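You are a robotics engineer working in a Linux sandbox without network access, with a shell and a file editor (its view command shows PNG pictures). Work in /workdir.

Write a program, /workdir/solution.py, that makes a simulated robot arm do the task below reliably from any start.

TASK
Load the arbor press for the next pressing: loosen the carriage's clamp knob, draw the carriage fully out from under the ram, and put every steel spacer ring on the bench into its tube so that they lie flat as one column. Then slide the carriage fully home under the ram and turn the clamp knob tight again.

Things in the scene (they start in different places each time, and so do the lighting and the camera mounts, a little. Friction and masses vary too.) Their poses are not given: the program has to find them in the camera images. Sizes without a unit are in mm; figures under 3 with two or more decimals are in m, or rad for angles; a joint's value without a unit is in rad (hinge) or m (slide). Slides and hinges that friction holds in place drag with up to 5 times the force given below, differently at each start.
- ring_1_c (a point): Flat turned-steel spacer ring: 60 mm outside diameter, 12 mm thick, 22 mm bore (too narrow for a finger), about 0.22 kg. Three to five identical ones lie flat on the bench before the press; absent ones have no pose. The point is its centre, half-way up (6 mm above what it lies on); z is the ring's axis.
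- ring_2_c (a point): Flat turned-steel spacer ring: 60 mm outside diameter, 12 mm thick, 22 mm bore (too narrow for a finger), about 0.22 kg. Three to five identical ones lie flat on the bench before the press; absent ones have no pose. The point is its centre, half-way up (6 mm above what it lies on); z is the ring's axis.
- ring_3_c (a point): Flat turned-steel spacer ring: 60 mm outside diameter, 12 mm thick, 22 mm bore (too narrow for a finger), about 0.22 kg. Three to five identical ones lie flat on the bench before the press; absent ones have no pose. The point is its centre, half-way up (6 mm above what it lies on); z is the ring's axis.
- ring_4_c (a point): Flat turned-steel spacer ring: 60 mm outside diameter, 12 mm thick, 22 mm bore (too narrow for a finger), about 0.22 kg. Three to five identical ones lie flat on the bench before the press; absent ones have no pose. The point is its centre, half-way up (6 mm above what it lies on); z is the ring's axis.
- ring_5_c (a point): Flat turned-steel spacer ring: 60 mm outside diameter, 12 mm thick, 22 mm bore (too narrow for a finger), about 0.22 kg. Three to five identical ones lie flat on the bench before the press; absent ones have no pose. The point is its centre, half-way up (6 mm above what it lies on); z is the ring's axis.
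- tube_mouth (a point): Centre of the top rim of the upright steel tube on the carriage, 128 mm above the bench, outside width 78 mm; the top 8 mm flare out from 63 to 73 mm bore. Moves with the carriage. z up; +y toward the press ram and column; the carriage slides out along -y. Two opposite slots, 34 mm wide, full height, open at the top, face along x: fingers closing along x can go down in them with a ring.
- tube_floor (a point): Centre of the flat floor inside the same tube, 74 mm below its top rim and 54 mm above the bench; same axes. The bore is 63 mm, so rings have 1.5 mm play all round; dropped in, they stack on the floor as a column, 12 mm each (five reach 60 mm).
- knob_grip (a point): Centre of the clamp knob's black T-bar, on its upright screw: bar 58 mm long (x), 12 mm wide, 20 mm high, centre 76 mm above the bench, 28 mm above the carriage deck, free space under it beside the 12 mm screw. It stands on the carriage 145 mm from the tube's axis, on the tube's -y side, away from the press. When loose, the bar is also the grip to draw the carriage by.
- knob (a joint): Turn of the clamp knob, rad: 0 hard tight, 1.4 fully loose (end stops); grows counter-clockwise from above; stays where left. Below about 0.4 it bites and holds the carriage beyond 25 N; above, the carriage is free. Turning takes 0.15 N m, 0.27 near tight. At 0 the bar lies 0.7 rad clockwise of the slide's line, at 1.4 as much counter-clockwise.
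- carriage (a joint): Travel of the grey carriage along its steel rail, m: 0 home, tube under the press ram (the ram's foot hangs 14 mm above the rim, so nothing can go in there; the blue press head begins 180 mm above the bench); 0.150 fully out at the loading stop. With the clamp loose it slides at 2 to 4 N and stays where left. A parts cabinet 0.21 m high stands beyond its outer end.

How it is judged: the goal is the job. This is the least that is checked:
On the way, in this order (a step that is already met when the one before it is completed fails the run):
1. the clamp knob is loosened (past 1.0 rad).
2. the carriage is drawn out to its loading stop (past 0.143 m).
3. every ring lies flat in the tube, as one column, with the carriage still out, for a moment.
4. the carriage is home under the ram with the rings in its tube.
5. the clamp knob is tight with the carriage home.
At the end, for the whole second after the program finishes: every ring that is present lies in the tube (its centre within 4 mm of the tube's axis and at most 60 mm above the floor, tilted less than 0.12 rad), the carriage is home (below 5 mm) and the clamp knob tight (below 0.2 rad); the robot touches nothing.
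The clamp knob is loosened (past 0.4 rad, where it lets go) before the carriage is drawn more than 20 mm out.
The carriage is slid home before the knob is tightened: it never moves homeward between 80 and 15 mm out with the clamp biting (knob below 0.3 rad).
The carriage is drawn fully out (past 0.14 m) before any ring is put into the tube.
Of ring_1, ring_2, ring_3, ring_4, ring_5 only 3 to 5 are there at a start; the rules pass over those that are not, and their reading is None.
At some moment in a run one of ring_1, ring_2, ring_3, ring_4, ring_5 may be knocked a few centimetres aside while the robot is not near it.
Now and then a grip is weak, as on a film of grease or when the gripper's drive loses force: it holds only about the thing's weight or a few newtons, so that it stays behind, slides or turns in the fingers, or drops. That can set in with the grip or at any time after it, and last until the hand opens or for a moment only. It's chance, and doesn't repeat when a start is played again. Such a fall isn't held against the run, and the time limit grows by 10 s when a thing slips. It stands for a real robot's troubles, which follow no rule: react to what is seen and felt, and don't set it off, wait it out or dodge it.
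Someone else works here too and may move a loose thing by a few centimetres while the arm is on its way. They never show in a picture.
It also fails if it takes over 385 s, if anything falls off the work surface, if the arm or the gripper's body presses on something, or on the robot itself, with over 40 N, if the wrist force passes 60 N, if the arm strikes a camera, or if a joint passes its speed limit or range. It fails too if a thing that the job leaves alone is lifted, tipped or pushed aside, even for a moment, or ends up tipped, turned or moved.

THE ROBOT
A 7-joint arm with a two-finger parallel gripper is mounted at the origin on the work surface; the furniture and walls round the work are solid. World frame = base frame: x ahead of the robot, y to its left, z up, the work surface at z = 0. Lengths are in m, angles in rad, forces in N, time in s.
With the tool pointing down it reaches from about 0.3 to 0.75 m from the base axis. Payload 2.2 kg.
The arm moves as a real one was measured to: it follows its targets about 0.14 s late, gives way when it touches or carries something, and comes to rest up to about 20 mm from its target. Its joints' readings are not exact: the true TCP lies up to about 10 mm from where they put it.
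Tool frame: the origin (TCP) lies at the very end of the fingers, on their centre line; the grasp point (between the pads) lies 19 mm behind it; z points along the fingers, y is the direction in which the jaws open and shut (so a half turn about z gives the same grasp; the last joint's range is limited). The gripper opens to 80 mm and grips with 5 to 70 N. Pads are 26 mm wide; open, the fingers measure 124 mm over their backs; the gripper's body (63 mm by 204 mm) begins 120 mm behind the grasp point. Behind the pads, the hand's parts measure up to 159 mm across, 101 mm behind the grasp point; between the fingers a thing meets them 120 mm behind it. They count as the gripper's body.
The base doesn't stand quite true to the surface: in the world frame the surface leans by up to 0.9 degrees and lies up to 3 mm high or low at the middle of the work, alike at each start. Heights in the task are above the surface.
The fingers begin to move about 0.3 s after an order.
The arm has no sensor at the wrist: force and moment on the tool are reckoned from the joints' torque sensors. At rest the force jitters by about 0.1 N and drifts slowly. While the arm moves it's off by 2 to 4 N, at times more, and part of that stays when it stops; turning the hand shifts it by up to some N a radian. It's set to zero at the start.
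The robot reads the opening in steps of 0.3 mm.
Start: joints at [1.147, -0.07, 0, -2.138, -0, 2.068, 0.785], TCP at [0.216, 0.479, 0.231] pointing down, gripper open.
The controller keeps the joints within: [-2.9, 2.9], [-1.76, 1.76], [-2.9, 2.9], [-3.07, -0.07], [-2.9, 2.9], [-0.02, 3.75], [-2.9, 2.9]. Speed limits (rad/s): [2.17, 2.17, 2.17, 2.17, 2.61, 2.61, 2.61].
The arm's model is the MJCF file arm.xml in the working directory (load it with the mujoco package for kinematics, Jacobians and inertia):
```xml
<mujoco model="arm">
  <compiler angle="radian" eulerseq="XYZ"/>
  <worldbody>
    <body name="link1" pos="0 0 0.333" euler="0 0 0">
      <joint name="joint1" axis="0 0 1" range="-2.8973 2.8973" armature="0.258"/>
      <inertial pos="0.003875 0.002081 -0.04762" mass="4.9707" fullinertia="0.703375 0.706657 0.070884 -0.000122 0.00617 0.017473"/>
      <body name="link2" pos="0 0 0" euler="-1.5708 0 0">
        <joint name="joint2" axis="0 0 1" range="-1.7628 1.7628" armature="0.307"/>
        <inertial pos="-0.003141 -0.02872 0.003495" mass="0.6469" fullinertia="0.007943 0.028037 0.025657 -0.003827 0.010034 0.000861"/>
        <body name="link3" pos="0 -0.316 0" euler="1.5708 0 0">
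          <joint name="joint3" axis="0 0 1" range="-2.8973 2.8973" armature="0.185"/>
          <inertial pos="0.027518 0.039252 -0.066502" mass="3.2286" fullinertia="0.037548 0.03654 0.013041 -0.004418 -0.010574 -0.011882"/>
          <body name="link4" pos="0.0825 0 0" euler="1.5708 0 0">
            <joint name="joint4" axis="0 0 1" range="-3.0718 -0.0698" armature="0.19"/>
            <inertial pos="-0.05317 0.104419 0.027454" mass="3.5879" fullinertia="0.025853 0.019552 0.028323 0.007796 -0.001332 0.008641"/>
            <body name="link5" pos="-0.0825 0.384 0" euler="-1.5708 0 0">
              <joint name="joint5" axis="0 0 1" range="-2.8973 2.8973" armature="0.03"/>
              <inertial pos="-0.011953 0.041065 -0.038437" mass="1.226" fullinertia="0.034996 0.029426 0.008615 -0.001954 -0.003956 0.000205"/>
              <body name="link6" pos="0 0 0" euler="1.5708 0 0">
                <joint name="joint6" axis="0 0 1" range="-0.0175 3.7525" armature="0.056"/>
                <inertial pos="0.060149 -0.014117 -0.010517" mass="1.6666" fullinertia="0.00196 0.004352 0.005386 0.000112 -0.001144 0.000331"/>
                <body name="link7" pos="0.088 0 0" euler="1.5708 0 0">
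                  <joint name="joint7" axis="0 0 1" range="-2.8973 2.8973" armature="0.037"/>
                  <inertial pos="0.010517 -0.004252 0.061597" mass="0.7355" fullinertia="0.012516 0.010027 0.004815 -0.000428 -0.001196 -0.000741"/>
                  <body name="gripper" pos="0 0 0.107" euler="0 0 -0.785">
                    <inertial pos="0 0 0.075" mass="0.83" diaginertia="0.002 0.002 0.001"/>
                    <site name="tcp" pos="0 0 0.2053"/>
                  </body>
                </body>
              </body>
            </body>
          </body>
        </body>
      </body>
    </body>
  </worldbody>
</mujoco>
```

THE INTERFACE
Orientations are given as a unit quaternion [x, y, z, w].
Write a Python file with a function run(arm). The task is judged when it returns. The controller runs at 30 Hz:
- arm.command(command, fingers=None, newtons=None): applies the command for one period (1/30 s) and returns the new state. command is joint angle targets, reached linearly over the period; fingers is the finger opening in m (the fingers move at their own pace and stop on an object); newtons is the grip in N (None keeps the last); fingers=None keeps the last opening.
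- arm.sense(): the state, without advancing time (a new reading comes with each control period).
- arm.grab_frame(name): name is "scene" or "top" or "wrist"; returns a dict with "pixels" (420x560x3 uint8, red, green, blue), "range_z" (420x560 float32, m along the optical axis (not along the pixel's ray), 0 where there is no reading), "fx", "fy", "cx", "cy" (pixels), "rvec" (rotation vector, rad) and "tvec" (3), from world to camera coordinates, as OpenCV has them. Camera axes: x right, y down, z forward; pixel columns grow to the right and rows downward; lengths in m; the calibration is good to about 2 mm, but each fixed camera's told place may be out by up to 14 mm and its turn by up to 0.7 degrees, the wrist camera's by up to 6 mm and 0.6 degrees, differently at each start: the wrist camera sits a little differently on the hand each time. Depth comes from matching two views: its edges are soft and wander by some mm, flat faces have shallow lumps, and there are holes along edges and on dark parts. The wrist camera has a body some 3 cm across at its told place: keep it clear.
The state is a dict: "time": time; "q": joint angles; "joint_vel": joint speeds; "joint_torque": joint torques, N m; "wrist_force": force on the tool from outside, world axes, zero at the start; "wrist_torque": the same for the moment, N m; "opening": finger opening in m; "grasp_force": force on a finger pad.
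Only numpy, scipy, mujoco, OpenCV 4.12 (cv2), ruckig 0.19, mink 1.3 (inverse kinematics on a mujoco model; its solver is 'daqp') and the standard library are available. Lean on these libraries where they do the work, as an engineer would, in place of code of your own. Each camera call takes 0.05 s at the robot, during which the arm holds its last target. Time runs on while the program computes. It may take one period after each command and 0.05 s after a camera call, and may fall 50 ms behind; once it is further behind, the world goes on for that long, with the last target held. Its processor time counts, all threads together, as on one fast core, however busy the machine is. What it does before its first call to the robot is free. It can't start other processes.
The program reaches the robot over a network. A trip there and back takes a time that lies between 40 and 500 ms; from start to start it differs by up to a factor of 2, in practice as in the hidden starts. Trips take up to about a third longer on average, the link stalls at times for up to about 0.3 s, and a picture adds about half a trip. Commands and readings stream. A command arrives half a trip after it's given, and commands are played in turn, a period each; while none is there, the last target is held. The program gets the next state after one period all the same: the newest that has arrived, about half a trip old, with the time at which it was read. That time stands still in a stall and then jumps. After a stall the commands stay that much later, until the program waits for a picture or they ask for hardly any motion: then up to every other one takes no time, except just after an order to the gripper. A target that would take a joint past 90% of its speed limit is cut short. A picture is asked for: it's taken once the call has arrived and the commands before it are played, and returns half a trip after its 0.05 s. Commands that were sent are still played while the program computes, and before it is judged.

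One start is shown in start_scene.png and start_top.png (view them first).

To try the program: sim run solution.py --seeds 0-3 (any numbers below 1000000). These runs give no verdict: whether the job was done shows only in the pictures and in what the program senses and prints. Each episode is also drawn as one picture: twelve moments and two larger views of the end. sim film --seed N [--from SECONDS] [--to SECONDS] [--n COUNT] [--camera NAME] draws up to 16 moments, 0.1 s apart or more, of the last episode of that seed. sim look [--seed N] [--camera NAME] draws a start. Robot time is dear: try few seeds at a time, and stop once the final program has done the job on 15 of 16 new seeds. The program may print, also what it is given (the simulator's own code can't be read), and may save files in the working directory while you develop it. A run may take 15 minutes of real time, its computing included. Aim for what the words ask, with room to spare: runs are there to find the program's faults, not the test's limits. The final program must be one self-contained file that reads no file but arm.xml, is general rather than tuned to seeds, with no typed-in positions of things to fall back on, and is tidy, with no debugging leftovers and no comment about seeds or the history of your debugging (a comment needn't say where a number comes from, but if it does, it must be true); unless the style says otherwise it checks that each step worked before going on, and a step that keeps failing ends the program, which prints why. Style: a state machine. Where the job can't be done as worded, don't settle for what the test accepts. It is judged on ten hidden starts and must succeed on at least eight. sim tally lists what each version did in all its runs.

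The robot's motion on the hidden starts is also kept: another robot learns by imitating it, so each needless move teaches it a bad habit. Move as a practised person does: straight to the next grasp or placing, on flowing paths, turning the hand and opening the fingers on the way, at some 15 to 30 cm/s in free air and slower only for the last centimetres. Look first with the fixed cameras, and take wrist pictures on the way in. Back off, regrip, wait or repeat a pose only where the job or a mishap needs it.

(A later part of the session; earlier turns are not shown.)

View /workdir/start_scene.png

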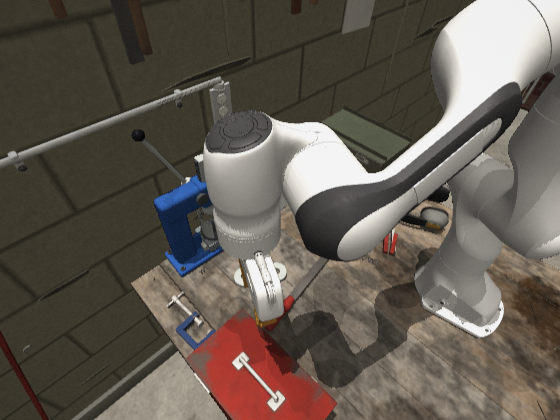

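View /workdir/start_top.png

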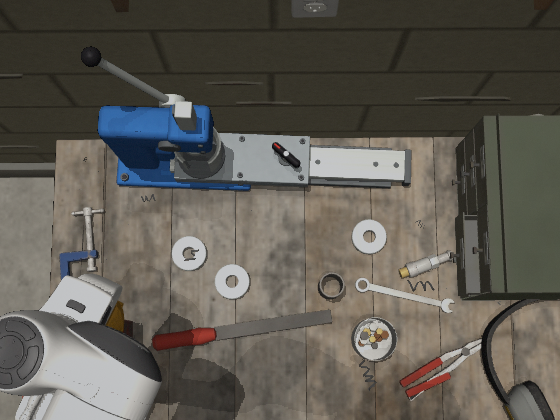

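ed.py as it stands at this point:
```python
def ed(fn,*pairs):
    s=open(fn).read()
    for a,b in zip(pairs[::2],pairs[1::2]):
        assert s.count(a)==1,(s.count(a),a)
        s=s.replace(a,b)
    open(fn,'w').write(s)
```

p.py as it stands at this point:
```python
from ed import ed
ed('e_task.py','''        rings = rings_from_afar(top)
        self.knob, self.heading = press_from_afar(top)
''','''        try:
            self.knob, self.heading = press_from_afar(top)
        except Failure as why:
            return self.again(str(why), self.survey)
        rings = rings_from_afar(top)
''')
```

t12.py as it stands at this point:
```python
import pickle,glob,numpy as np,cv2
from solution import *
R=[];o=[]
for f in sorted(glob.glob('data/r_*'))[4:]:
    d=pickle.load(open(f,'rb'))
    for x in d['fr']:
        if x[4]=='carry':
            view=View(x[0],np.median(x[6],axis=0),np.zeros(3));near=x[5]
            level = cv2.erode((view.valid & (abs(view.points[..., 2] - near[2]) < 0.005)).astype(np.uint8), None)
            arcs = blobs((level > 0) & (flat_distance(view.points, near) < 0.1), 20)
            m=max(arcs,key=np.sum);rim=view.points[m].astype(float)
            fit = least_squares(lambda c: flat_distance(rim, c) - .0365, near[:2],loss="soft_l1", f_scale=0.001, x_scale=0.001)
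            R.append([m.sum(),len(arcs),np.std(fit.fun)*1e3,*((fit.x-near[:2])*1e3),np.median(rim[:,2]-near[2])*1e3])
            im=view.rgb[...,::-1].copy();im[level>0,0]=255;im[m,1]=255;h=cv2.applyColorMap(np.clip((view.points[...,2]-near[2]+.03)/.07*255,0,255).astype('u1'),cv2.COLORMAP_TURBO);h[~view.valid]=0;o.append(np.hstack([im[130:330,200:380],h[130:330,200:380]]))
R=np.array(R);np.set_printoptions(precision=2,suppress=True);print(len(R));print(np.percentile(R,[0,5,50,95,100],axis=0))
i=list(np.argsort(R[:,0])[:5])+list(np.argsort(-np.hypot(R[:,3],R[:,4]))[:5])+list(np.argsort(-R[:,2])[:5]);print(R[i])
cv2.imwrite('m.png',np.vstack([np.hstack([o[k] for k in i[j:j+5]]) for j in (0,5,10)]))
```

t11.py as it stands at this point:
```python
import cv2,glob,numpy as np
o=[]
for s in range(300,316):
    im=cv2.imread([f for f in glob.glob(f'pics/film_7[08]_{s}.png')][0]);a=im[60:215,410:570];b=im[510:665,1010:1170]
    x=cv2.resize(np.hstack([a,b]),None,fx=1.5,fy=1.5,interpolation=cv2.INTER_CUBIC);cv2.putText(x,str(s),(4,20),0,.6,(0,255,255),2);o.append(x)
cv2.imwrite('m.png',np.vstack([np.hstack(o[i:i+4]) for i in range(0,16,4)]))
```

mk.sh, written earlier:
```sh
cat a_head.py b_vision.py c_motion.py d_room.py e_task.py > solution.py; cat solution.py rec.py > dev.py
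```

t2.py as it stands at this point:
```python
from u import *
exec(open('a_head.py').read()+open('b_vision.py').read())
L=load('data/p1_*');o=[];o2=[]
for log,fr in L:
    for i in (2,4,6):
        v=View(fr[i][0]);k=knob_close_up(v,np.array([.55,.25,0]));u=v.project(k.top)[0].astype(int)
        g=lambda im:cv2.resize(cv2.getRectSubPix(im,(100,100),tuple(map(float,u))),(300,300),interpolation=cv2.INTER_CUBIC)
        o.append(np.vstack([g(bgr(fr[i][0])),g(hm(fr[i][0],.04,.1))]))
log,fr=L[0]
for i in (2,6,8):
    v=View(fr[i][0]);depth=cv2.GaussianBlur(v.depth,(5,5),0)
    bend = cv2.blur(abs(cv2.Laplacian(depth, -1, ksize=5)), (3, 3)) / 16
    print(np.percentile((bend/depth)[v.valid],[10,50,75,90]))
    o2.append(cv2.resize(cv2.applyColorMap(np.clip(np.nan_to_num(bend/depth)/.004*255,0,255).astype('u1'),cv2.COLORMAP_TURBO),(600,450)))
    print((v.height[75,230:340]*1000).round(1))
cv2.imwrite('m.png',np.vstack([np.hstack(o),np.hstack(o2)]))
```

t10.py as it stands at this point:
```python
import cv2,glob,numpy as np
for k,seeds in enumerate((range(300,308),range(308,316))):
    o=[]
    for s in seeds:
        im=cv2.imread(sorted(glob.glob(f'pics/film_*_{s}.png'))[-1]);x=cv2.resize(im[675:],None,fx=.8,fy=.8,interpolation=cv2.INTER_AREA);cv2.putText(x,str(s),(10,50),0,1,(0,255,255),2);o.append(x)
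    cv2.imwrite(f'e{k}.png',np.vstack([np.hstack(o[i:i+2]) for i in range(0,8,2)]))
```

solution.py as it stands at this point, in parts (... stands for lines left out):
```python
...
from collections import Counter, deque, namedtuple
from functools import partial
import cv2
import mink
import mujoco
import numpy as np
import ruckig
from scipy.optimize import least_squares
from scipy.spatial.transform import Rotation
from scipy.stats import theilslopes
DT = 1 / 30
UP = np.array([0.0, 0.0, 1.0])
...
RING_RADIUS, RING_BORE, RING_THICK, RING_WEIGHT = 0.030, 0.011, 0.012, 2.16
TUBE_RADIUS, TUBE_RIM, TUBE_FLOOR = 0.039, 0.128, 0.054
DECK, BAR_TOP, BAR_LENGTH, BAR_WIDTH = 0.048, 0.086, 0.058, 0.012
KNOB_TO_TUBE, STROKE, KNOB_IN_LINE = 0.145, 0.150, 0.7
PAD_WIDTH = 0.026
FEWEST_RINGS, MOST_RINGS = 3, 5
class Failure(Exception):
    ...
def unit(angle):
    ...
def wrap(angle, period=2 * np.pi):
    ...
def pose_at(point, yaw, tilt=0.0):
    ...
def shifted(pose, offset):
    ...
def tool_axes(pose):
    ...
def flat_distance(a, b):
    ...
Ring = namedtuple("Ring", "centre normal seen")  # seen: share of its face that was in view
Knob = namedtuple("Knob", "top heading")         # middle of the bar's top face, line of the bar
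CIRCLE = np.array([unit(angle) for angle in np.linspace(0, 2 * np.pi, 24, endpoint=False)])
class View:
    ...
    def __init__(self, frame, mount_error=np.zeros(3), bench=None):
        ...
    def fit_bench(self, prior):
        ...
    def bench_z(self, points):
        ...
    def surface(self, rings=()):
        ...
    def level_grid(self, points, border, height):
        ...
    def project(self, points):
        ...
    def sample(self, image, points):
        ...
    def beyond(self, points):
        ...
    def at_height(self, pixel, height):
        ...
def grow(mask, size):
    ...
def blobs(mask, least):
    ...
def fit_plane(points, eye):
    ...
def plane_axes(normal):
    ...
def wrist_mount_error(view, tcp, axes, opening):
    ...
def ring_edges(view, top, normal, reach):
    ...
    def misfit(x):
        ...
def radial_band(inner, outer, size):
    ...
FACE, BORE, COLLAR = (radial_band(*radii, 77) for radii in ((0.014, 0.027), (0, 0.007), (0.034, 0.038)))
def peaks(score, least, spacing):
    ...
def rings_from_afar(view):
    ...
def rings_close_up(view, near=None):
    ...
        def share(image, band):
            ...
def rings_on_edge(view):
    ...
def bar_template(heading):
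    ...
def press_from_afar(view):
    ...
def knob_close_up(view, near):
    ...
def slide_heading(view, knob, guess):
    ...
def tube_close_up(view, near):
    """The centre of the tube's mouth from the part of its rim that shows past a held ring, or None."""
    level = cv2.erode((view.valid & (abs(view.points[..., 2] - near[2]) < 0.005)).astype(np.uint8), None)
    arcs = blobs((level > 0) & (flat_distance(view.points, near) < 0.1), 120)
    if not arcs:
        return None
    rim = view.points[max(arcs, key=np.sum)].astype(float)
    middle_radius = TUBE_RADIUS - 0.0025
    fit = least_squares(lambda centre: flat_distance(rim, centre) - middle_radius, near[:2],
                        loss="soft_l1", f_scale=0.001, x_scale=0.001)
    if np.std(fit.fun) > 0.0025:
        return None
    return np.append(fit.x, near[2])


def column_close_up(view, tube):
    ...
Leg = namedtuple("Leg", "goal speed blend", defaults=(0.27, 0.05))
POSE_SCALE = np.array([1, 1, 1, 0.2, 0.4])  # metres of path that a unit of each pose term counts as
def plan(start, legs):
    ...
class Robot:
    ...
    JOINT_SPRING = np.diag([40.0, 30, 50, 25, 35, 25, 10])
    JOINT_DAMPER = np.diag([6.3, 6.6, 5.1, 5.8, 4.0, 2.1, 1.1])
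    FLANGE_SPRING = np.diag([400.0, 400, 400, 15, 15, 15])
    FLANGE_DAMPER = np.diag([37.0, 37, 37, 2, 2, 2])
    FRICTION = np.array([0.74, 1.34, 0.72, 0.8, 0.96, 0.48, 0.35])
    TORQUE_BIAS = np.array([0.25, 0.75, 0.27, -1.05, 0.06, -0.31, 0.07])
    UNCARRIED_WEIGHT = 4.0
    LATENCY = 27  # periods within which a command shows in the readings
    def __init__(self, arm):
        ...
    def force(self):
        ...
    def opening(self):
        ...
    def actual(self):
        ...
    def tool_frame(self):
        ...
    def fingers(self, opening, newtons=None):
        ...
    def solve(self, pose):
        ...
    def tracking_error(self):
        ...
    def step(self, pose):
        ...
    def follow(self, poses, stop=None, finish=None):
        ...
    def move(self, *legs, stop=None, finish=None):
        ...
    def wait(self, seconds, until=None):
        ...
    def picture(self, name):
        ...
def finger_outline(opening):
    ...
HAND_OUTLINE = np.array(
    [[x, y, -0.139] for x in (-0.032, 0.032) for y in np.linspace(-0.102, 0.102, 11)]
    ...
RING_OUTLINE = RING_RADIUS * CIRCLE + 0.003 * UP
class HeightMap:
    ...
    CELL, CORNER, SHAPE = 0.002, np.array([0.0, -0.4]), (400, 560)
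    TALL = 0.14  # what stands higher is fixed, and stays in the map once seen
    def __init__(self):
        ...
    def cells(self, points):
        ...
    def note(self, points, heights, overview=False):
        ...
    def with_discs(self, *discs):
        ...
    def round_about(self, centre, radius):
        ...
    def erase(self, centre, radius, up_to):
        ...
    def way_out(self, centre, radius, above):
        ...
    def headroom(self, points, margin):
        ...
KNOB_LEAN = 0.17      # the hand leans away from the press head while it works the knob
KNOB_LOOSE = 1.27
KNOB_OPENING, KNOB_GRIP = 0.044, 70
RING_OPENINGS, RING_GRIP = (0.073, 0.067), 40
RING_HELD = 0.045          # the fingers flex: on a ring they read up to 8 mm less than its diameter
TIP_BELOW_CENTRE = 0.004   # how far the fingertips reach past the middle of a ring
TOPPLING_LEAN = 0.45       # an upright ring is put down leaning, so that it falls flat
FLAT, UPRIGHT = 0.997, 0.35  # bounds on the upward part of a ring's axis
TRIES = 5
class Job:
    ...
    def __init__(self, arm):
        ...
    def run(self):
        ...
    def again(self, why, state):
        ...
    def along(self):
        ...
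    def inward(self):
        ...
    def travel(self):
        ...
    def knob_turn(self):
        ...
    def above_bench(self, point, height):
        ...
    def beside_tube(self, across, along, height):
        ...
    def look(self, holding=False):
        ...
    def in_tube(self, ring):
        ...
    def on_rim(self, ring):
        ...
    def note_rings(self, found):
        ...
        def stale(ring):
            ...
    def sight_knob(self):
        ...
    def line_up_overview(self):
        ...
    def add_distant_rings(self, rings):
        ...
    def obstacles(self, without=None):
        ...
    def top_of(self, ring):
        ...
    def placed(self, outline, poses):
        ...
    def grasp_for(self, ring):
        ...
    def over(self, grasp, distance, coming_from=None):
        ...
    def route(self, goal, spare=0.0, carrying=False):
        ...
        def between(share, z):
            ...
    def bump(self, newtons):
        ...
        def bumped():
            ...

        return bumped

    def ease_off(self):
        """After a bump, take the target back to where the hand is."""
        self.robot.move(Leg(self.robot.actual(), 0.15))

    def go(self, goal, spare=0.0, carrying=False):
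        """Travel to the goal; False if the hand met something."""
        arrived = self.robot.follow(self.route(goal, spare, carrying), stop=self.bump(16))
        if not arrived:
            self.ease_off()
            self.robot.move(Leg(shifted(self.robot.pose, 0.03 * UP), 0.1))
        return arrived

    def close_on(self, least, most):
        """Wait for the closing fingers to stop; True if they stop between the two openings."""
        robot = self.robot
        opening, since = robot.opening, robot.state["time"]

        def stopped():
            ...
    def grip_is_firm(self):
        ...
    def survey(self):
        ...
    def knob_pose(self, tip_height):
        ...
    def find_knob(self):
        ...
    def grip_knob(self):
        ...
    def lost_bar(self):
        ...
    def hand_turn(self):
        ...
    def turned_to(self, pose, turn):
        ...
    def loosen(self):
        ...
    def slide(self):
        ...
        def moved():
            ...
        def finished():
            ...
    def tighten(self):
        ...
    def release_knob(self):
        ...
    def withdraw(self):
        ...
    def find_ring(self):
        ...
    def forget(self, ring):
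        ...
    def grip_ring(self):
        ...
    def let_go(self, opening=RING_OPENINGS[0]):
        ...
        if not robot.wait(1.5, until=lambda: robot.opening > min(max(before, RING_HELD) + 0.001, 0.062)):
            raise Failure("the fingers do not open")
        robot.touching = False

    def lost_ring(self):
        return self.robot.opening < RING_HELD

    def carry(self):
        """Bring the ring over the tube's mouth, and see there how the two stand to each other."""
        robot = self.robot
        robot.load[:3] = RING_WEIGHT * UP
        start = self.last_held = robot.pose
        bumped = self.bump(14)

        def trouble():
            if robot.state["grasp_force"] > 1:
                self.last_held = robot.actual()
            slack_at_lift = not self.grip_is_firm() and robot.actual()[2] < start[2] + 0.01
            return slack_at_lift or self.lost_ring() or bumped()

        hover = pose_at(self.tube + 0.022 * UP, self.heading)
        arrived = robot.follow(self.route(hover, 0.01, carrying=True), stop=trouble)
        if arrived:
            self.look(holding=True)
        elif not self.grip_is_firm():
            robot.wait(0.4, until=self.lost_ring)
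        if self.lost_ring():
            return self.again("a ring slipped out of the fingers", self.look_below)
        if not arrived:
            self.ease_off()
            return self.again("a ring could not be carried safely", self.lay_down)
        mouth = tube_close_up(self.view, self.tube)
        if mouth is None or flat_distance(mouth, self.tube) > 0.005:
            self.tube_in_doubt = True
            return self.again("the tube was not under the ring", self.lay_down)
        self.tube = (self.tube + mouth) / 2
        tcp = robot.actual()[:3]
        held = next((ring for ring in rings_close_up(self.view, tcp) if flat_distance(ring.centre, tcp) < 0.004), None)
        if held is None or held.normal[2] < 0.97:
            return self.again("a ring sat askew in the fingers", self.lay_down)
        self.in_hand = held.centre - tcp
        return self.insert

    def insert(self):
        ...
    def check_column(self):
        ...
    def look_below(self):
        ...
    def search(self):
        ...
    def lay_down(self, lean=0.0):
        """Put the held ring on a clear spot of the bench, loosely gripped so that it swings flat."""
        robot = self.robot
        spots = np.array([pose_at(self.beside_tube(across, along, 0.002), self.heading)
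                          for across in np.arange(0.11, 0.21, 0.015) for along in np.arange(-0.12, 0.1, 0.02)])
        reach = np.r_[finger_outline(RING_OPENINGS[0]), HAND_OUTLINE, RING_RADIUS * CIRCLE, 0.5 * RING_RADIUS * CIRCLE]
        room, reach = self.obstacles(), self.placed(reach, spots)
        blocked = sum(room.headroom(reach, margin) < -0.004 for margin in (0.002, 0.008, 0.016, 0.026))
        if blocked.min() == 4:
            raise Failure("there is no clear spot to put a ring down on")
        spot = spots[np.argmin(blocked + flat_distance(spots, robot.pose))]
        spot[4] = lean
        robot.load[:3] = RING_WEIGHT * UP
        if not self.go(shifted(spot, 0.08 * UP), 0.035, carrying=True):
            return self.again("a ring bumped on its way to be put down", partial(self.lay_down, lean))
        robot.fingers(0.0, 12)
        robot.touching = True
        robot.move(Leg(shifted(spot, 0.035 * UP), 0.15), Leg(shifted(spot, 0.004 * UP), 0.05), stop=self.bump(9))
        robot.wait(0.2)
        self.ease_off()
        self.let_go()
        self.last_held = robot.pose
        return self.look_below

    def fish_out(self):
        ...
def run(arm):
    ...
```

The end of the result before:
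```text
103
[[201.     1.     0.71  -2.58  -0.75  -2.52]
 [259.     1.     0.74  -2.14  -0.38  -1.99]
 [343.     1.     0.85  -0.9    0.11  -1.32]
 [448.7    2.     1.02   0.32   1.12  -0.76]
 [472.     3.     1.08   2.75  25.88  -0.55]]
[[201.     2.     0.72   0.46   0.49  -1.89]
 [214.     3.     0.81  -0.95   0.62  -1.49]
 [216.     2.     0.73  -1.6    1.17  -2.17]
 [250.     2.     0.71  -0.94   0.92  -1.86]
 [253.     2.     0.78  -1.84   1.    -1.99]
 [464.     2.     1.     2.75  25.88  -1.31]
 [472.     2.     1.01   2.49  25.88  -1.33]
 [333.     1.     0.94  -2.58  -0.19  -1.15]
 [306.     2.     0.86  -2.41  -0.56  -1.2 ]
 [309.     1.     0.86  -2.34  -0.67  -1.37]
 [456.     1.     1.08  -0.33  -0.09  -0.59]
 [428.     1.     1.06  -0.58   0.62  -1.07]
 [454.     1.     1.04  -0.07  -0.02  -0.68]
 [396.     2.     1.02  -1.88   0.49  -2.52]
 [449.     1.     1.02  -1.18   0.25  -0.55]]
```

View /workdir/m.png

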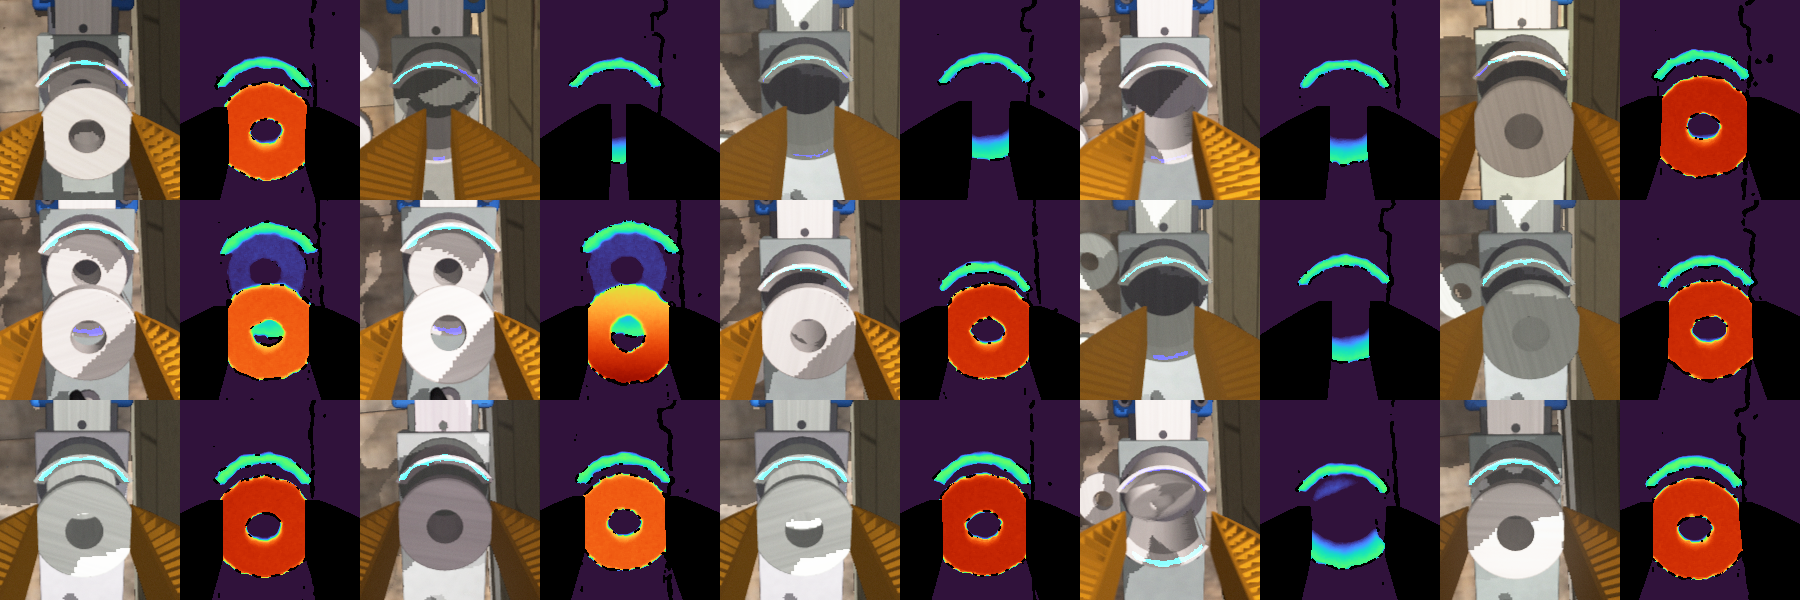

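```bash
cd /workdir && sim run dev.py --seeds 312 | grep -v '^ *\[' | cut -c1-200; sed "s/\[4:\]/[-1:]/; s/^i=list.*/i=(list(range(len(R)))*4)[:15];print(R)/" t12.py > t13.py; python t13.py
```

View /workdir/m.png

```text
seed 312: ran (69.73 s, 1.71 s of it while the program computed)
  peaks (forces smoothed over 0.04 s; joint_speed as a share of its limit): {'wrist_N': 21.83, 'joint_speed': 0.55}; upsets: ['ring_1 was moved 31 mm at 2.7 s', 'ring_2 knocked at 20.7 s']
  printed:
    10.3 s: carriage at 151.2 mm, knob at 1.28 rad
    14.7 s: a ring slipped out of the fingers
    23.2 s: ring 1 placed
    28.1 s: a ring slipped out of the fingers
    34.9 s: ring 2 placed
    42.4 s: ring 3 placed
    50.5 s: ring 4 placed
    58.1 s: ring 5 placed
    66.8 s: carriage at 0.5 mm, knob at -0.01 rad
    done: 5 rings in the tube, carriage home, knob tight
    survey@0.0 find_knob@0.9 grip_knob@3.6 loosen@5.6 slide@7.0 release_knob@9.1 find_ring@10.3 grip_ring@12.3 carry@13.8 look_below@14.7 find_ring@16.1 grip_ring@17.4 carry@18.9 insert@21.2 find_ring
    total 5 mount [[-3.7731  0.5645  1.1649]
    /workdir/data/r_1799222823693535644.pkl
seed 312 drawn, picture: /workdir/pics/film_79_312.png
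1 run
5
[[147.     1.     0.54  -0.95  -0.15  -2.79]
 [148.8    1.2    0.54  -0.75  -0.07  -2.76]
 [157.     2.     0.55   0.09   0.27  -2.63]
 [183.4    2.     0.67   0.35   0.94  -2.54]
 [187.     2.     0.69   0.36   0.98  -2.53]]
[[156.     2.     0.55   0.09   0.98  -2.63]
 [157.     2.     0.62   0.36   0.78  -2.53]
 [147.     2.     0.55   0.06   0.26  -2.79]
 [169.     2.     0.69  -0.95   0.27  -2.54]
 [187.     1.     0.54   0.33  -0.15  -2.65]]
```

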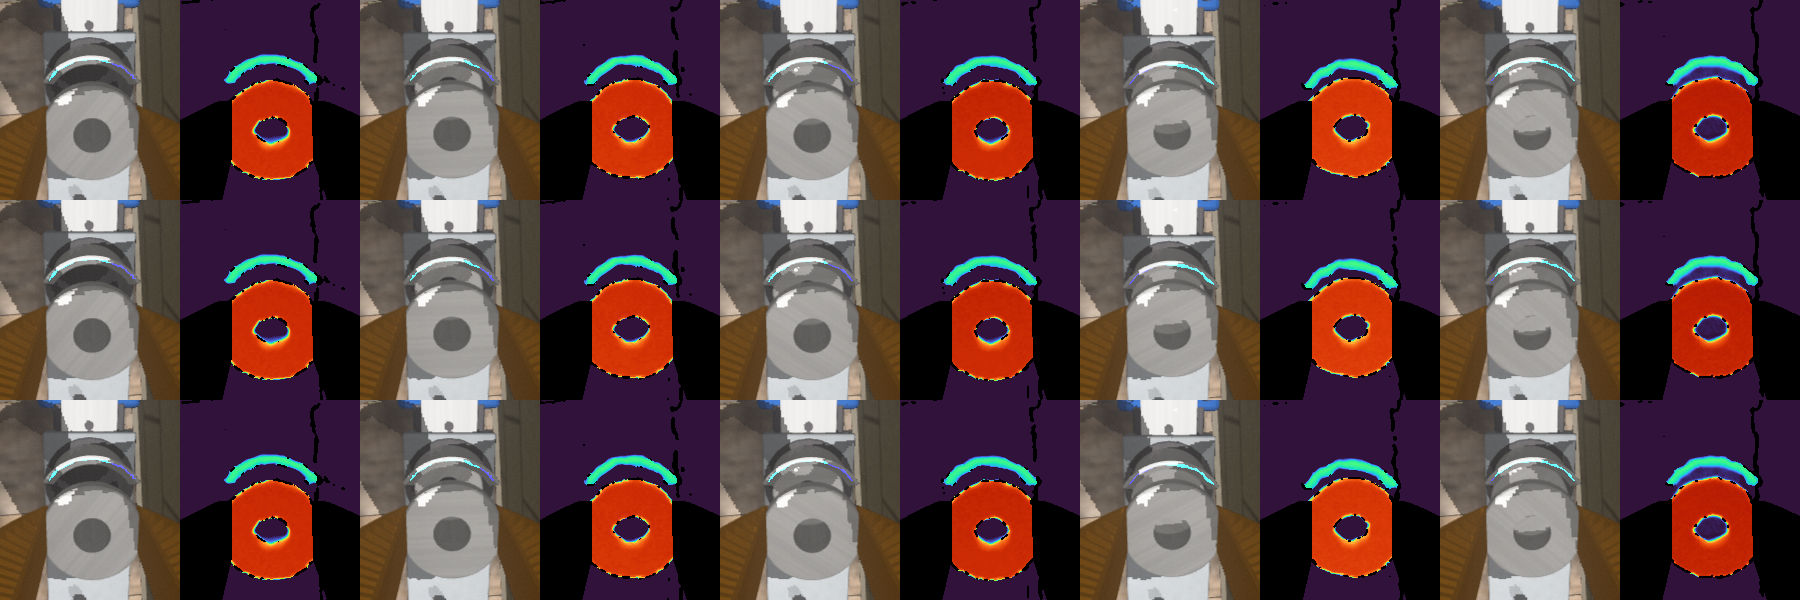

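```bash
cd /workdir && cp solution.py old_sol.py && cat > p.py <<'EOF'
from ed import ed
ed('b_vision.py','''    level = cv2.erode((view.valid & (abs(view.points[..., 2] - near[2]) < 0.005)).astype(np.uint8), None)
    arcs = blobs((level > 0) & (flat_distance(view.points, near) < 0.1), 120)
''','''    level = cv2.erode((view.valid & (abs(view.points[..., 2] - near[2]) < 0.008)).astype(np.uint8), None)
    arcs = blobs((level > 0) & (flat_distance(view.points, near) < 0.1), 120)
''')
ed('e_task.py','''    def go(self, goal, spare=0.0, carrying=False):
        """Travel to the goal; False if the hand met something."""
        arrived = self.robot.follow(self.route(goal, spare, carrying), stop=self.bump(16))
        if not arrived:
            self.ease_off()
            self.robot.move(Leg(shifted(self.robot.pose, 0.03 * UP), 0.1))
        return arrived
''','''    def back_off(self):
        self.ease_off()
        self.robot.move(Leg(shifted(self.robot.pose, 0.03 * UP), 0.1))

    def go(self, goal):
        """Travel with an empty hand; False if it met something."""
        arrived = self.robot.follow(self.route(goal), stop=self.bump(16))
        if not arrived:
            self.back_off()
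        return arrived
''',
'''    def carry(self):
''','''    def fingers_shut(self):
        return self.robot.opening < RING_THICK / 2

    def feel_ring(self):
        if self.robot.state["grasp_force"] > 1 and not self.fingers_shut():
            self.last_held = self.robot.actual()

    def carry(self):
''',
'''        bumped = self.bump(14)

        def trouble():
            if robot.state["grasp_force"] > 1:
                self.last_held = robot.actual()
            slack_at_lift =''','''        bumped, slack_at_lift = self.bump(14), False

        def trouble():
            nonlocal slack_at_lift
            self.feel_ring()
            slack_at_lift =''',
'''        if not arrived:
            self.ease_off()
            return self.again("a ring could not be carried safely", self.lay_down)
''','''        if slack_at_lift:
            robot.move(Leg(start, 0.1), stop=self.bump(9))
            self.let_go()
            return self.again("the grip on a ring went slack", self.look_below)
        if not arrived:
            self.ease_off()
            return self.again("a ring could not be carried safely", self.lay_down)
''',
'''        if not self.go(shifted(spot, 0.08 * UP), 0.035, carrying=True):
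            return''','''        self.last_held, bumped = robot.pose, self.bump(16)

        def trouble():
            self.feel_ring()
            return self.fingers_shut() or bumped()

        arrived = robot.follow(self.route(shifted(spot, 0.08 * UP), 0.035, carrying=True), stop=trouble)
        if self.fingers_shut():
            return self.again("a ring slipped out of the fingers", self.look_below)
        if not arrived:
            self.back_off()
            return''')
EOF
python p.py; sh mk.sh; sed -i 's/< 0.005))/< 0.008))/' t12.py; python t12.py; cat > t14.py <<'EOF'
import pickle,glob,numpy as np,old_sol
from solution import *
R=[]
for f in sorted(glob.glob('data/r_*'))[4:]:
    for x in pickle.load(open(f,'rb'))['fr']:
        if x[4]=='carry':
            v=View(x[0],np.median(x[6],axis=0),np.zeros(3));R.append((tube_close_up(v,x[5])-old_sol.tube_close_up(v,x[5]))[:2]*1e3)
print(np.percentile(R,[0,5,50,95,100],axis=0).round(2))
EOF
python t14.py
```

```text
108
[[384.     1.     0.96  -2.47  -0.99  -4.18]
 [407.     1.     1.05  -2.13  -0.64  -3.  ]
 [487.5    1.     1.17  -0.75  -0.13  -1.62]
 [594.9    2.     1.32   0.25   1.26  -1.04]
 [679.     2.     1.49   2.76  25.59  -0.81]]
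[[384.     1.     0.98   0.28  -0.54  -2.99]
 [396.     2.     1.03  -0.94   0.7   -2.19]
 [396.     1.     1.01  -0.05   0.39  -2.91]
 [403.     1.     0.96  -0.42  -0.21  -3.14]
 [403.     1.     0.96   0.1    0.69  -3.01]
 [630.     2.     1.26   2.4   25.59  -1.7 ]
 [597.     2.     1.23   2.76  25.52  -1.63]
 [434.     2.     1.38  -0.47   2.51  -4.18]
 [459.     1.     1.22  -2.47  -0.51  -1.41]
 [489.     2.     1.29  -2.02   1.43  -3.68]
 [557.     2.     1.49  -1.23   1.97  -3.67]
 [679.     2.     1.44  -1.92   1.47  -3.39]
 [434.     2.     1.38  -0.47   2.51  -4.18]
 [605.     1.     1.35  -0.25  -0.36  -0.87]
 [558.     1.     1.35  -0.44   0.37  -1.31]]
[[-0.86 -0.65]
 [-0.2  -0.43]
 [ 0.01 -0.26]
 [ 0.21 -0.13]
 [ 0.74  1.86]]
```

```bash
cd /workdir && sed -i "s/if x\[4\]=='carry':/if x[4]=='carry' and .045<x[1]['opening']<.062:/" t12.py t14.py; python t12.py | head -6; python t14.py; sed -i 's/near\[2\]) < 0.008/near[2]) < 0.007/' b_vision.py; sed -i 's/< 0.008))/< 0.007))/' t12.py; sh mk.sh; python t12.py | head -6; python t14.py
```

```text
95
[[384.     1.     0.96  -2.47  -0.99  -3.14]
 [422.9    1.     1.06  -2.11  -0.59  -2.58]
 [488.     1.     1.17  -0.63  -0.16  -1.62]
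 [592.8    1.     1.3    0.31   0.7   -1.02]
 [630.     2.     1.35   2.76  25.59  -0.81]]
[[-0.86 -0.65]
 [-0.23 -0.43]
 [ 0.01 -0.27]
 [ 0.2  -0.18]
 [ 0.63 -0.13]]
95
[[334.     1.     0.81  -2.51  -0.91  -2.99]
 [380.2    1.     0.95  -2.09  -0.51  -2.5 ]
 [449.     1.     1.08  -0.63  -0.08  -1.52]
 [562.     1.     1.23   0.33   0.81  -0.95]
 [584.     2.     1.3    2.75  25.67  -0.71]]
[[-0.97 -0.56]
 [-0.15 -0.33]
 [ 0.01 -0.2 ]
 [ 0.16 -0.09]
 [ 0.7  -0.06]]
```

```bash
cd /workdir && cat solution.py rec.py > inj_w.py && cat >> inj_w.py <<'EOF'

_n=[0];_c=Job.carry
def carry(self):
    _n[0]+=1
    if _n[0]==1: print('INJECT slack');self.robot.fingers(0.0,8);self.robot.wait(1.0,until=lambda:not self.grip_is_firm())
    return _c(self)
Job.carry=carry
EOF
sim run inj_w.py --seeds 311 | grep -v '^ *\[' | cut -c1-330
```

```text
seed 311: ran (49.47 s, 1.19 s of it while the program computed)
  peaks (forces smoothed over 0.04 s; joint_speed as a share of its limit): {'wrist_N': 18.46, 'joint_speed': 0.53}; upsets: ['ring_2 knocked at 47.8 s']
  printed:
    9.8 s: carriage at 151.7 mm, knob at 1.26 rad
    INJECT slack
    15.0 s: the grip on a ring went slack
    22.2 s: ring 1 placed
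    30.1 s: ring 2 placed
    37.9 s: ring 3 placed
    46.7 s: carriage at 1.4 mm, knob at 0.00 rad
    done: 3 rings in the tube, carriage home, knob tight
    survey@0.0 find_knob@0.9 grip_knob@3.5 loosen@5.4 slide@6.8 release_knob@8.7 find_ring@9.8 grip_ring@12.0 carry@13.5 look_below@15.0 grip_ring@16.1 carry@17.7 insert@20.3 find_ring@22.2 grip_ring@24.6 carry@26.1 insert@28.3 find_ring@30.1 grip_ring@32.5 carry@34.0 insert@36.3 find_ring@37.9 check_column@37.9 grip_knob@39.5 s
    total 3 mount [[ 0.8887  3.3165 -4.1355]
    /workdir/data/r_1799222933625367803.pkl
seed 311 drawn, picture: /workdir/pics/film_80_311.png
1 run
```

```bash
cd /workdir && awk 'length>120{print FNR": "length}' solution.py; md5sum solution.py; sim run solution.py --seeds 400-407 2>&1 | grep -v 'placed\|printed' | sed 's/(forces smoothed.*limit)//'
```

```text
5b5f9b49c01c3d125fcac4358a251903  solution.py
seed 400: ran (60.28 s, 1.42 s of it while the program computed)
  peaks : {'wrist_N': 24.46, 'joint_speed': 0.54}; upsets: ['ring_3 knocked at 58.6 s']
    10.4 s: carriage at 151.1 mm, knob at 1.28 rad
    57.5 s: carriage at 0.5 mm, knob at -0.01 rad
    done: 5 rings in the tube, carriage home, knob tight
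seed 401: ran (52.68 s, 1.07 s of it while the program computed)
  peaks : {'wrist_N': 20.31, 'joint_speed': 0.52}; upsets: ['ring_2 was moved 19 mm at 2.8 s']
    11.0 s: carriage at 150.8 mm, knob at 1.27 rad
    32.5 s: a ring slipped out of the fingers
    49.9 s: carriage at 0.6 mm, knob at 0.01 rad
    done: 3 rings in the tube, carriage home, knob tight
seed 402: ran (60.63 s, 1.36 s of it while the program computed)
  peaks : {'wrist_N': 18.04, 'joint_speed': 0.55}; upsets: ['ring_1 was moved 20 mm at 2.3 s']
    9.9 s: carriage at 151.0 mm, knob at 1.27 rad
    57.8 s: carriage at 0.7 mm, knob at 0.00 rad
    done: 5 rings in the tube, carriage home, knob tight
seed 403: ran (56.37 s, 1.24 s of it while the program computed)
  peaks : {'wrist_N': 16.45, 'joint_speed': 0.53}; upsets: ['ring_1 was moved 28 mm at 2.2 s', 'ring_1 knocked at 7.8 s']
    10.9 s: carriage at 150.7 mm, knob at 1.28 rad
    53.5 s: carriage at 0.3 mm, knob at 0.00 rad
    done: 4 rings in the tube, carriage home, knob tight
seed 404: ran (64.41 s, 1.41 s of it while the program computed)
  peaks : {'wrist_N': 21.01, 'joint_speed': 0.52}; upsets: ['ring_1 was moved 27 mm at 2.5 s', 'ring_2 knocked at 62.8 s']
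    10.5 s: carriage at 151.2 mm, knob at 1.27 rad
    61.5 s: carriage at 0.3 mm, knob at -0.01 rad
    done: 5 rings in the tube, carriage home, knob tight
seed 405: ran (44.87 s, 1.11 s of it while the program computed)
  peaks : {'wrist_N': 20.06, 'joint_speed': 0.51}
    10.1 s: carriage at 150.0 mm, knob at 1.27 rad
    42.1 s: carriage at -0.4 mm, knob at 0.01 rad
    done: 3 rings in the tube, carriage home, knob tight
seed 406: ran (47.28 s, 1.16 s of it while the program computed)
  peaks : {'wrist_N': 20.58, 'joint_speed': 0.53}; upsets: ['ring_5 knocked at 45.6 s']
    10.5 s: carriage at 150.5 mm, knob at 1.28 rad
    44.4 s: carriage at -0.2 mm, knob at 0.00 rad
    done: 3 rings in the tube, carriage home, knob tight
seed 407: ran (45.93 s, 1.05 s of it while the program computed)
  peaks : {'wrist_N': 21.64, 'joint_speed': 0.54}; upsets: ['ring_3 knocked at 44.4 s']
    10.4 s: carriage at 150.9 mm, knob at 1.27 rad
    43.1 s: carriage at 0.4 mm, knob at -0.00 rad
    done: 3 rings in the tube, carriage home, knob tight
seed 400 drawn, picture: /workdir/pics/film_88_400.png
seed 401 drawn, picture: /workdir/pics/film_88_401.png
seed 402 drawn, picture: /workdir/pics/film_88_402.png
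seed 403 drawn, picture: /workdir/pics/film_88_403.png
seed 404 drawn, picture: /workdir/pics/film_88_404.png
seed 405 drawn, picture: /workdir/pics/film_88_405.png
seed 406 drawn, picture: /workdir/pics/film_88_406.png
seed 407 drawn, picture: /workdir/pics/film_88_407.png
8 run
```

```bash
cd /workdir && sim run solution.py --seeds 408-415 2>&1 | grep -v 'placed\|printed\|drawn' | sed 's/(forces smoothed.*limit)//'; cat > t11.py <<'EOF'
import cv2,glob,numpy as np
o=[];e=[]
for s in range(400,416):
    im=cv2.imread(glob.glob(f'pics/film_*_{s}.png')[0]);a=im[45:175,380:550];b=im[495:625,980:1150]
    x=cv2.resize(np.hstack([a,b,cv2.resize(im[675:1000,0:420],(168,130),interpolation=cv2.INTER_AREA)]),None,fx=1.3,fy=1.3,interpolation=cv2.INTER_CUBIC);cv2.putText(x,str(s),(4,20),0,.6,(0,255,255),2);o.append(x)
o+=[o[0]*0]*2
cv2.imwrite('m.png',np.vstack([np.hstack(o[i:i+3]) for i in range(0,18,3)]))
EOF
python t11.py; sim tally | tail -12
```

View /workdir/m.png

```text
seed 408: ran (53.44 s, 1.21 s of it while the program computed)
  peaks : {'wrist_N': 18.19, 'joint_speed': 0.56}; upsets: ['ring_1 was moved 26 mm at 1.7 s', 'ring_3 knocked at 35.2 s']
    10.2 s: carriage at 151.2 mm, knob at 1.28 rad
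    50.6 s: carriage at 0.9 mm, knob at -0.01 rad
    done: 4 rings in the tube, carriage home, knob tight
seed 409: ran (47.97 s, 1.1 s of it while the program computed)
  peaks : {'wrist_N': 19.45, 'joint_speed': 0.52}
    10.5 s: carriage at 150.7 mm, knob at 1.28 rad
    45.1 s: carriage at 0.3 mm, knob at -0.00 rad
    done: 3 rings in the tube, carriage home, knob tight
seed 410: ran (47.69 s, 1.07 s of it while the program computed)
  peaks : {'wrist_N': 21.81, 'joint_speed': 0.55}
    10.7 s: carriage at 151.5 mm, knob at 1.28 rad
    44.8 s: carriage at 0.7 mm, knob at -0.00 rad
    done: 3 rings in the tube, carriage home, knob tight
seed 411: ran (57.5 s, 1.2 s of it while the program computed)
  peaks : {'wrist_N': 15.3, 'joint_speed': 0.54}; upsets: ['ring_2 was moved 29 mm at 11.4 s', 'ring_3 knocked at 27.3 s']
    10.0 s: carriage at 150.4 mm, knob at 1.26 rad
    30.2 s: a ring slipped out of the fingers
    54.7 s: carriage at 0.2 mm, knob at 0.00 rad
    done: 4 rings in the tube, carriage home, knob tight
seed 412: ran (53.24 s, 1.16 s of it while the program computed)
  peaks : {'wrist_N': 25.7, 'joint_speed': 0.56}; upsets: ['ring_4 knocked at 15.0 s']
    10.2 s: carriage at 151.4 mm, knob at 1.27 rad
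    50.5 s: carriage at 1.0 mm, knob at 0.00 rad
    done: 4 rings in the tube, carriage home, knob tight
seed 413: ran (55.89 s, 1.21 s of it while the program computed)
  peaks : {'wrist_N': 20.0, 'joint_speed': 0.55}; upsets: ['ring_1 was moved 29 mm at 2.3 s']
    10.2 s: carriage at 151.0 mm, knob at 1.27 rad
    30.2 s: a ring slipped out of the fingers
    53.1 s: carriage at 0.6 mm, knob at 0.00 rad
    done: 4 rings in the tube, carriage home, knob tight
seed 414: ran (44.92 s, 1.1 s of it while the program computed)
  peaks : {'wrist_N': 20.9, 'joint_speed': 0.54}; upsets: ['ring_1 knocked at 43.2 s']
    10.0 s: carriage at 150.4 mm, knob at 1.27 rad
    42.1 s: carriage at -0.0 mm, knob at 0.01 rad
    done: 3 rings in the tube, carriage home, knob tight
seed 415: ran (49.19 s, 1.08 s of it while the program computed)
  peaks : {'wrist_N': 21.08, 'joint_speed': 0.52}; upsets: ['ring_5 knocked at 47.4 s']
    11.3 s: carriage at 150.6 mm, knob at 1.27 rad
    46.2 s: carriage at 0.7 mm, knob at 0.01 rad
    done: 3 rings in the tube, carriage home, knob tight
8 run
version 12, inj_14.py: 1 runs, on seeds 14; peak wrist force 19 N, highest fall 26 mm, largest shift of a thing to be left alone 0 mm
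version 13, inj_15.py: 1 runs, on seeds 15; peak wrist force 22 N, highest fall 77 mm, largest shift of a thing to be left alone 0 mm
version 14, inj_14.py: 1 runs, on seeds 14; peak wrist force 23 N, highest fall 31 mm, largest shift of a thing to be left alone 0 mm
version 15, inj_16.py: 1 runs, on seeds 16; peak wrist force 23 N, highest fall 67 mm, largest shift of a thing to be left alone 0 mm
version 16, inj_14.py: 1 runs, on seeds 14; peak wrist force 16 N, highest fall 14 mm, largest shift of a thing to be left alone 0 mm
version 17, inj_17.py: 1 runs, on seeds 17; peak wrist force 22 N, highest fall 92 mm, largest shift of a thing to be left alone 0 mm
version 18, solution.py: 4 runs, on seeds 100-103; peak wrist force 25 N, highest fall 0 mm, largest shift of a thing to be left alone 0 mm
version 19, grab.py: 25 runs, on seeds 100,200-223; peak wrist force 0 N, highest fall 0 mm, largest shift of a thing to be left alone 0 mm
version 20, dev.py: 4 runs, on seeds 100,205,212,312; peak wrist force 23 N, highest fall 1 mm, largest shift of a thing to be left alone 0 mm
version 21, solution.py: 16 runs, on seeds 300-315; peak wrist force 24 N, highest fall 0 mm, largest shift of a thing to be left alone 0 mm
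version 22, inj_w.py: 1 runs, on seeds 311; peak wrist force 18 N, highest fall 0 mm, largest shift of a thing to be left alone 0 mm
version 23, solution.py as it stands: 16 runs, on seeds 400-415; peak wrist force 26 N, highest fall 0 mm, largest shift of a thing to be left alone 0 mm
```

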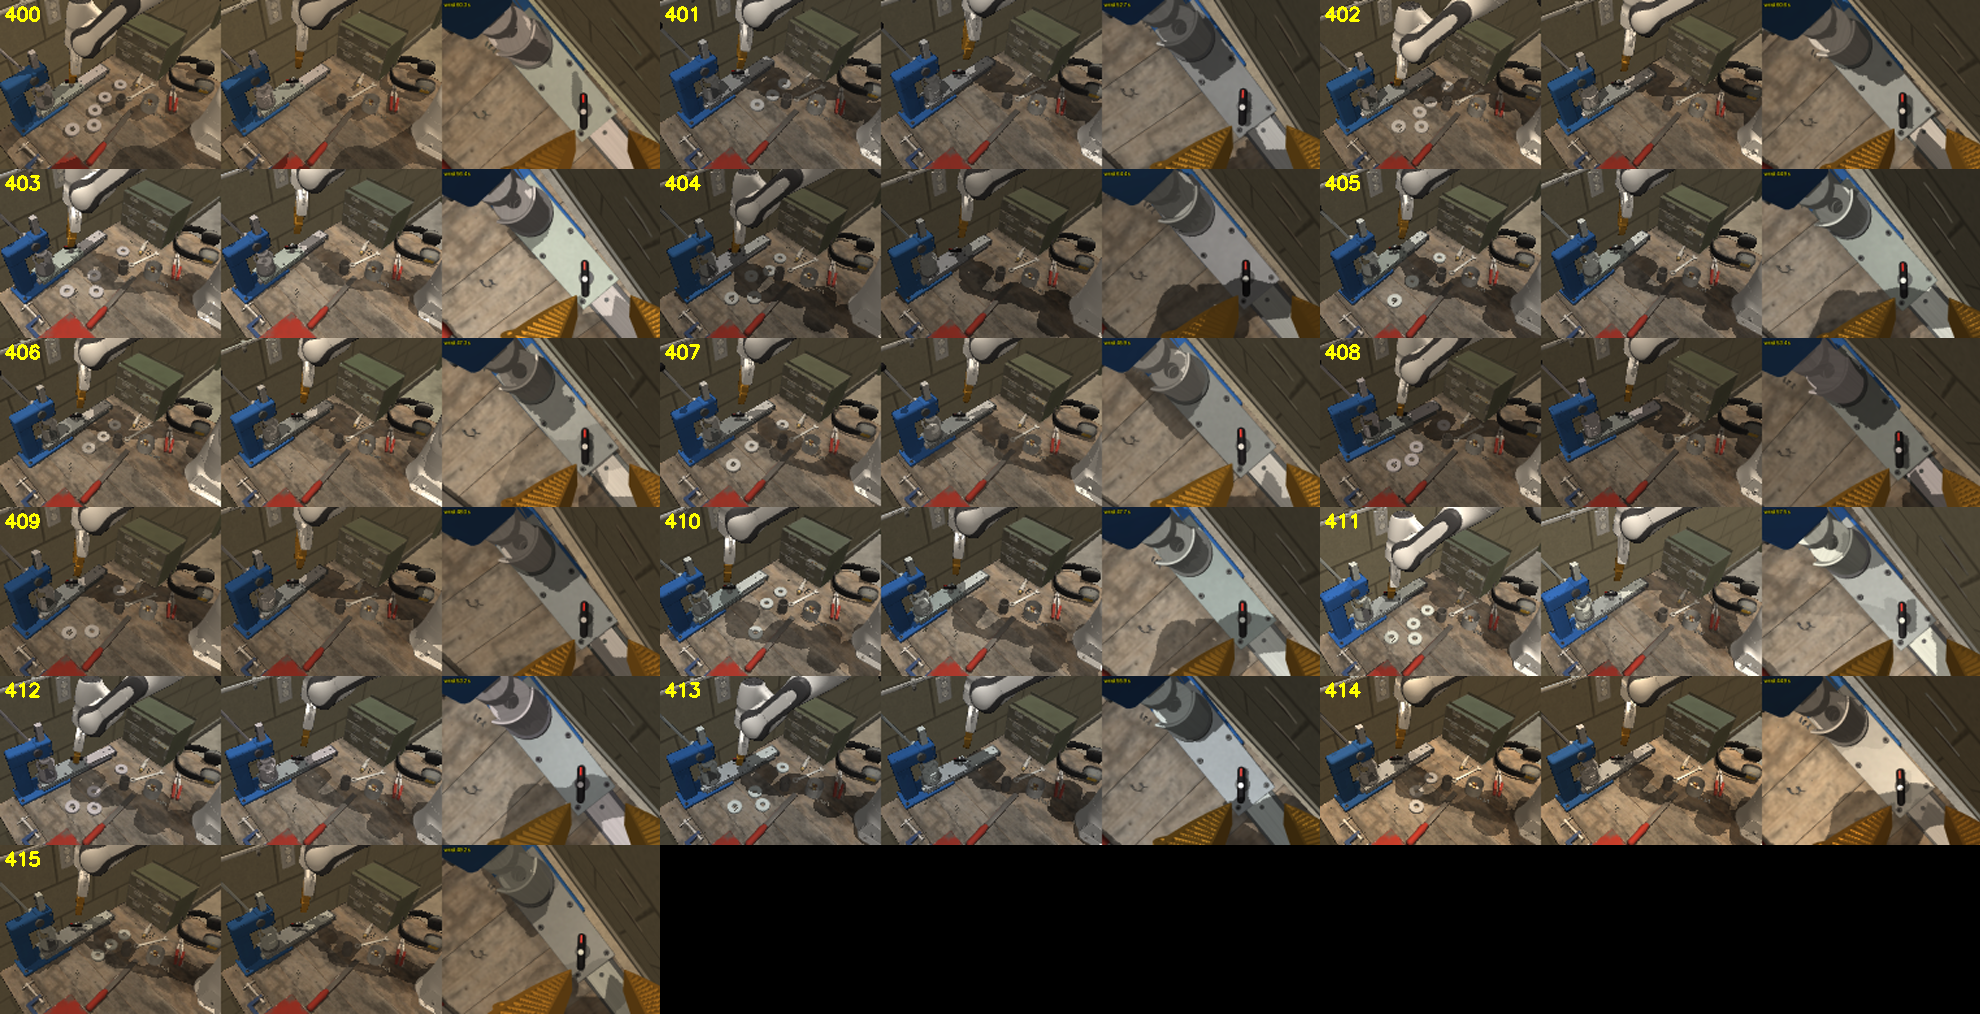

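```bash
cd /workdir && sim tally | head -13; md5sum solution.py; grep -n -i 'seed\|debug\|DBG\|pickle\|open(' solution.py; grep -n 'from_xml\|^import\|^from' solution.py
```

```text
versions 1-11: 24 runs
version 12, inj_14.py: 1 runs, on seeds 14; peak wrist force 19 N, highest fall 26 mm, largest shift of a thing to be left alone 0 mm
version 13, inj_15.py: 1 runs, on seeds 15; peak wrist force 22 N, highest fall 77 mm, largest shift of a thing to be left alone 0 mm
version 14, inj_14.py: 1 runs, on seeds 14; peak wrist force 23 N, highest fall 31 mm, largest shift of a thing to be left alone 0 mm
version 15, inj_16.py: 1 runs, on seeds 16; peak wrist force 23 N, highest fall 67 mm, largest shift of a thing to be left alone 0 mm
version 16, inj_14.py: 1 runs, on seeds 14; peak wrist force 16 N, highest fall 14 mm, largest shift of a thing to be left alone 0 mm
version 17, inj_17.py: 1 runs, on seeds 17; peak wrist force 22 N, highest fall 92 mm, largest shift of a thing to be left alone 0 mm
version 18, solution.py: 4 runs, on seeds 100-103; peak wrist force 25 N, highest fall 0 mm, largest shift of a thing to be left alone 0 mm
version 19, grab.py: 25 runs, on seeds 100,200-223; peak wrist force 0 N, highest fall 0 mm, largest shift of a thing to be left alone 0 mm
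version 20, dev.py: 4 runs, on seeds 100,205,212,312; peak wrist force 23 N, highest fall 1 mm, largest shift of a thing to be left alone 0 mm
version 21, solution.py: 16 runs, on seeds 300-315; peak wrist force 24 N, highest fall 0 mm, largest shift of a thing to be left alone 0 mm
version 22, inj_w.py: 1 runs, on seeds 311; peak wrist force 18 N, highest fall 0 mm, largest shift of a thing to be left alone 0 mm
version 23, solution.py as it stands: 16 runs, on seeds 400-415; peak wrist force 26 N, highest fall 0 mm, largest shift of a thing to be left alone 0 mm
5b5f9b49c01c3d125fcac4358a251903  solution.py
6:from collections import Counter, deque, namedtuple
7:from functools import partial
9:import cv2
10:import mink
11:import mujoco
12:import numpy as np
13:import ruckig
14:from scipy.optimize import least_squares
15:from scipy.spatial.transform import Rotation
16:from scipy.stats import theilslopes
492:        self.model = mujoco.MjModel.from_xml_path("arm.xml")
```

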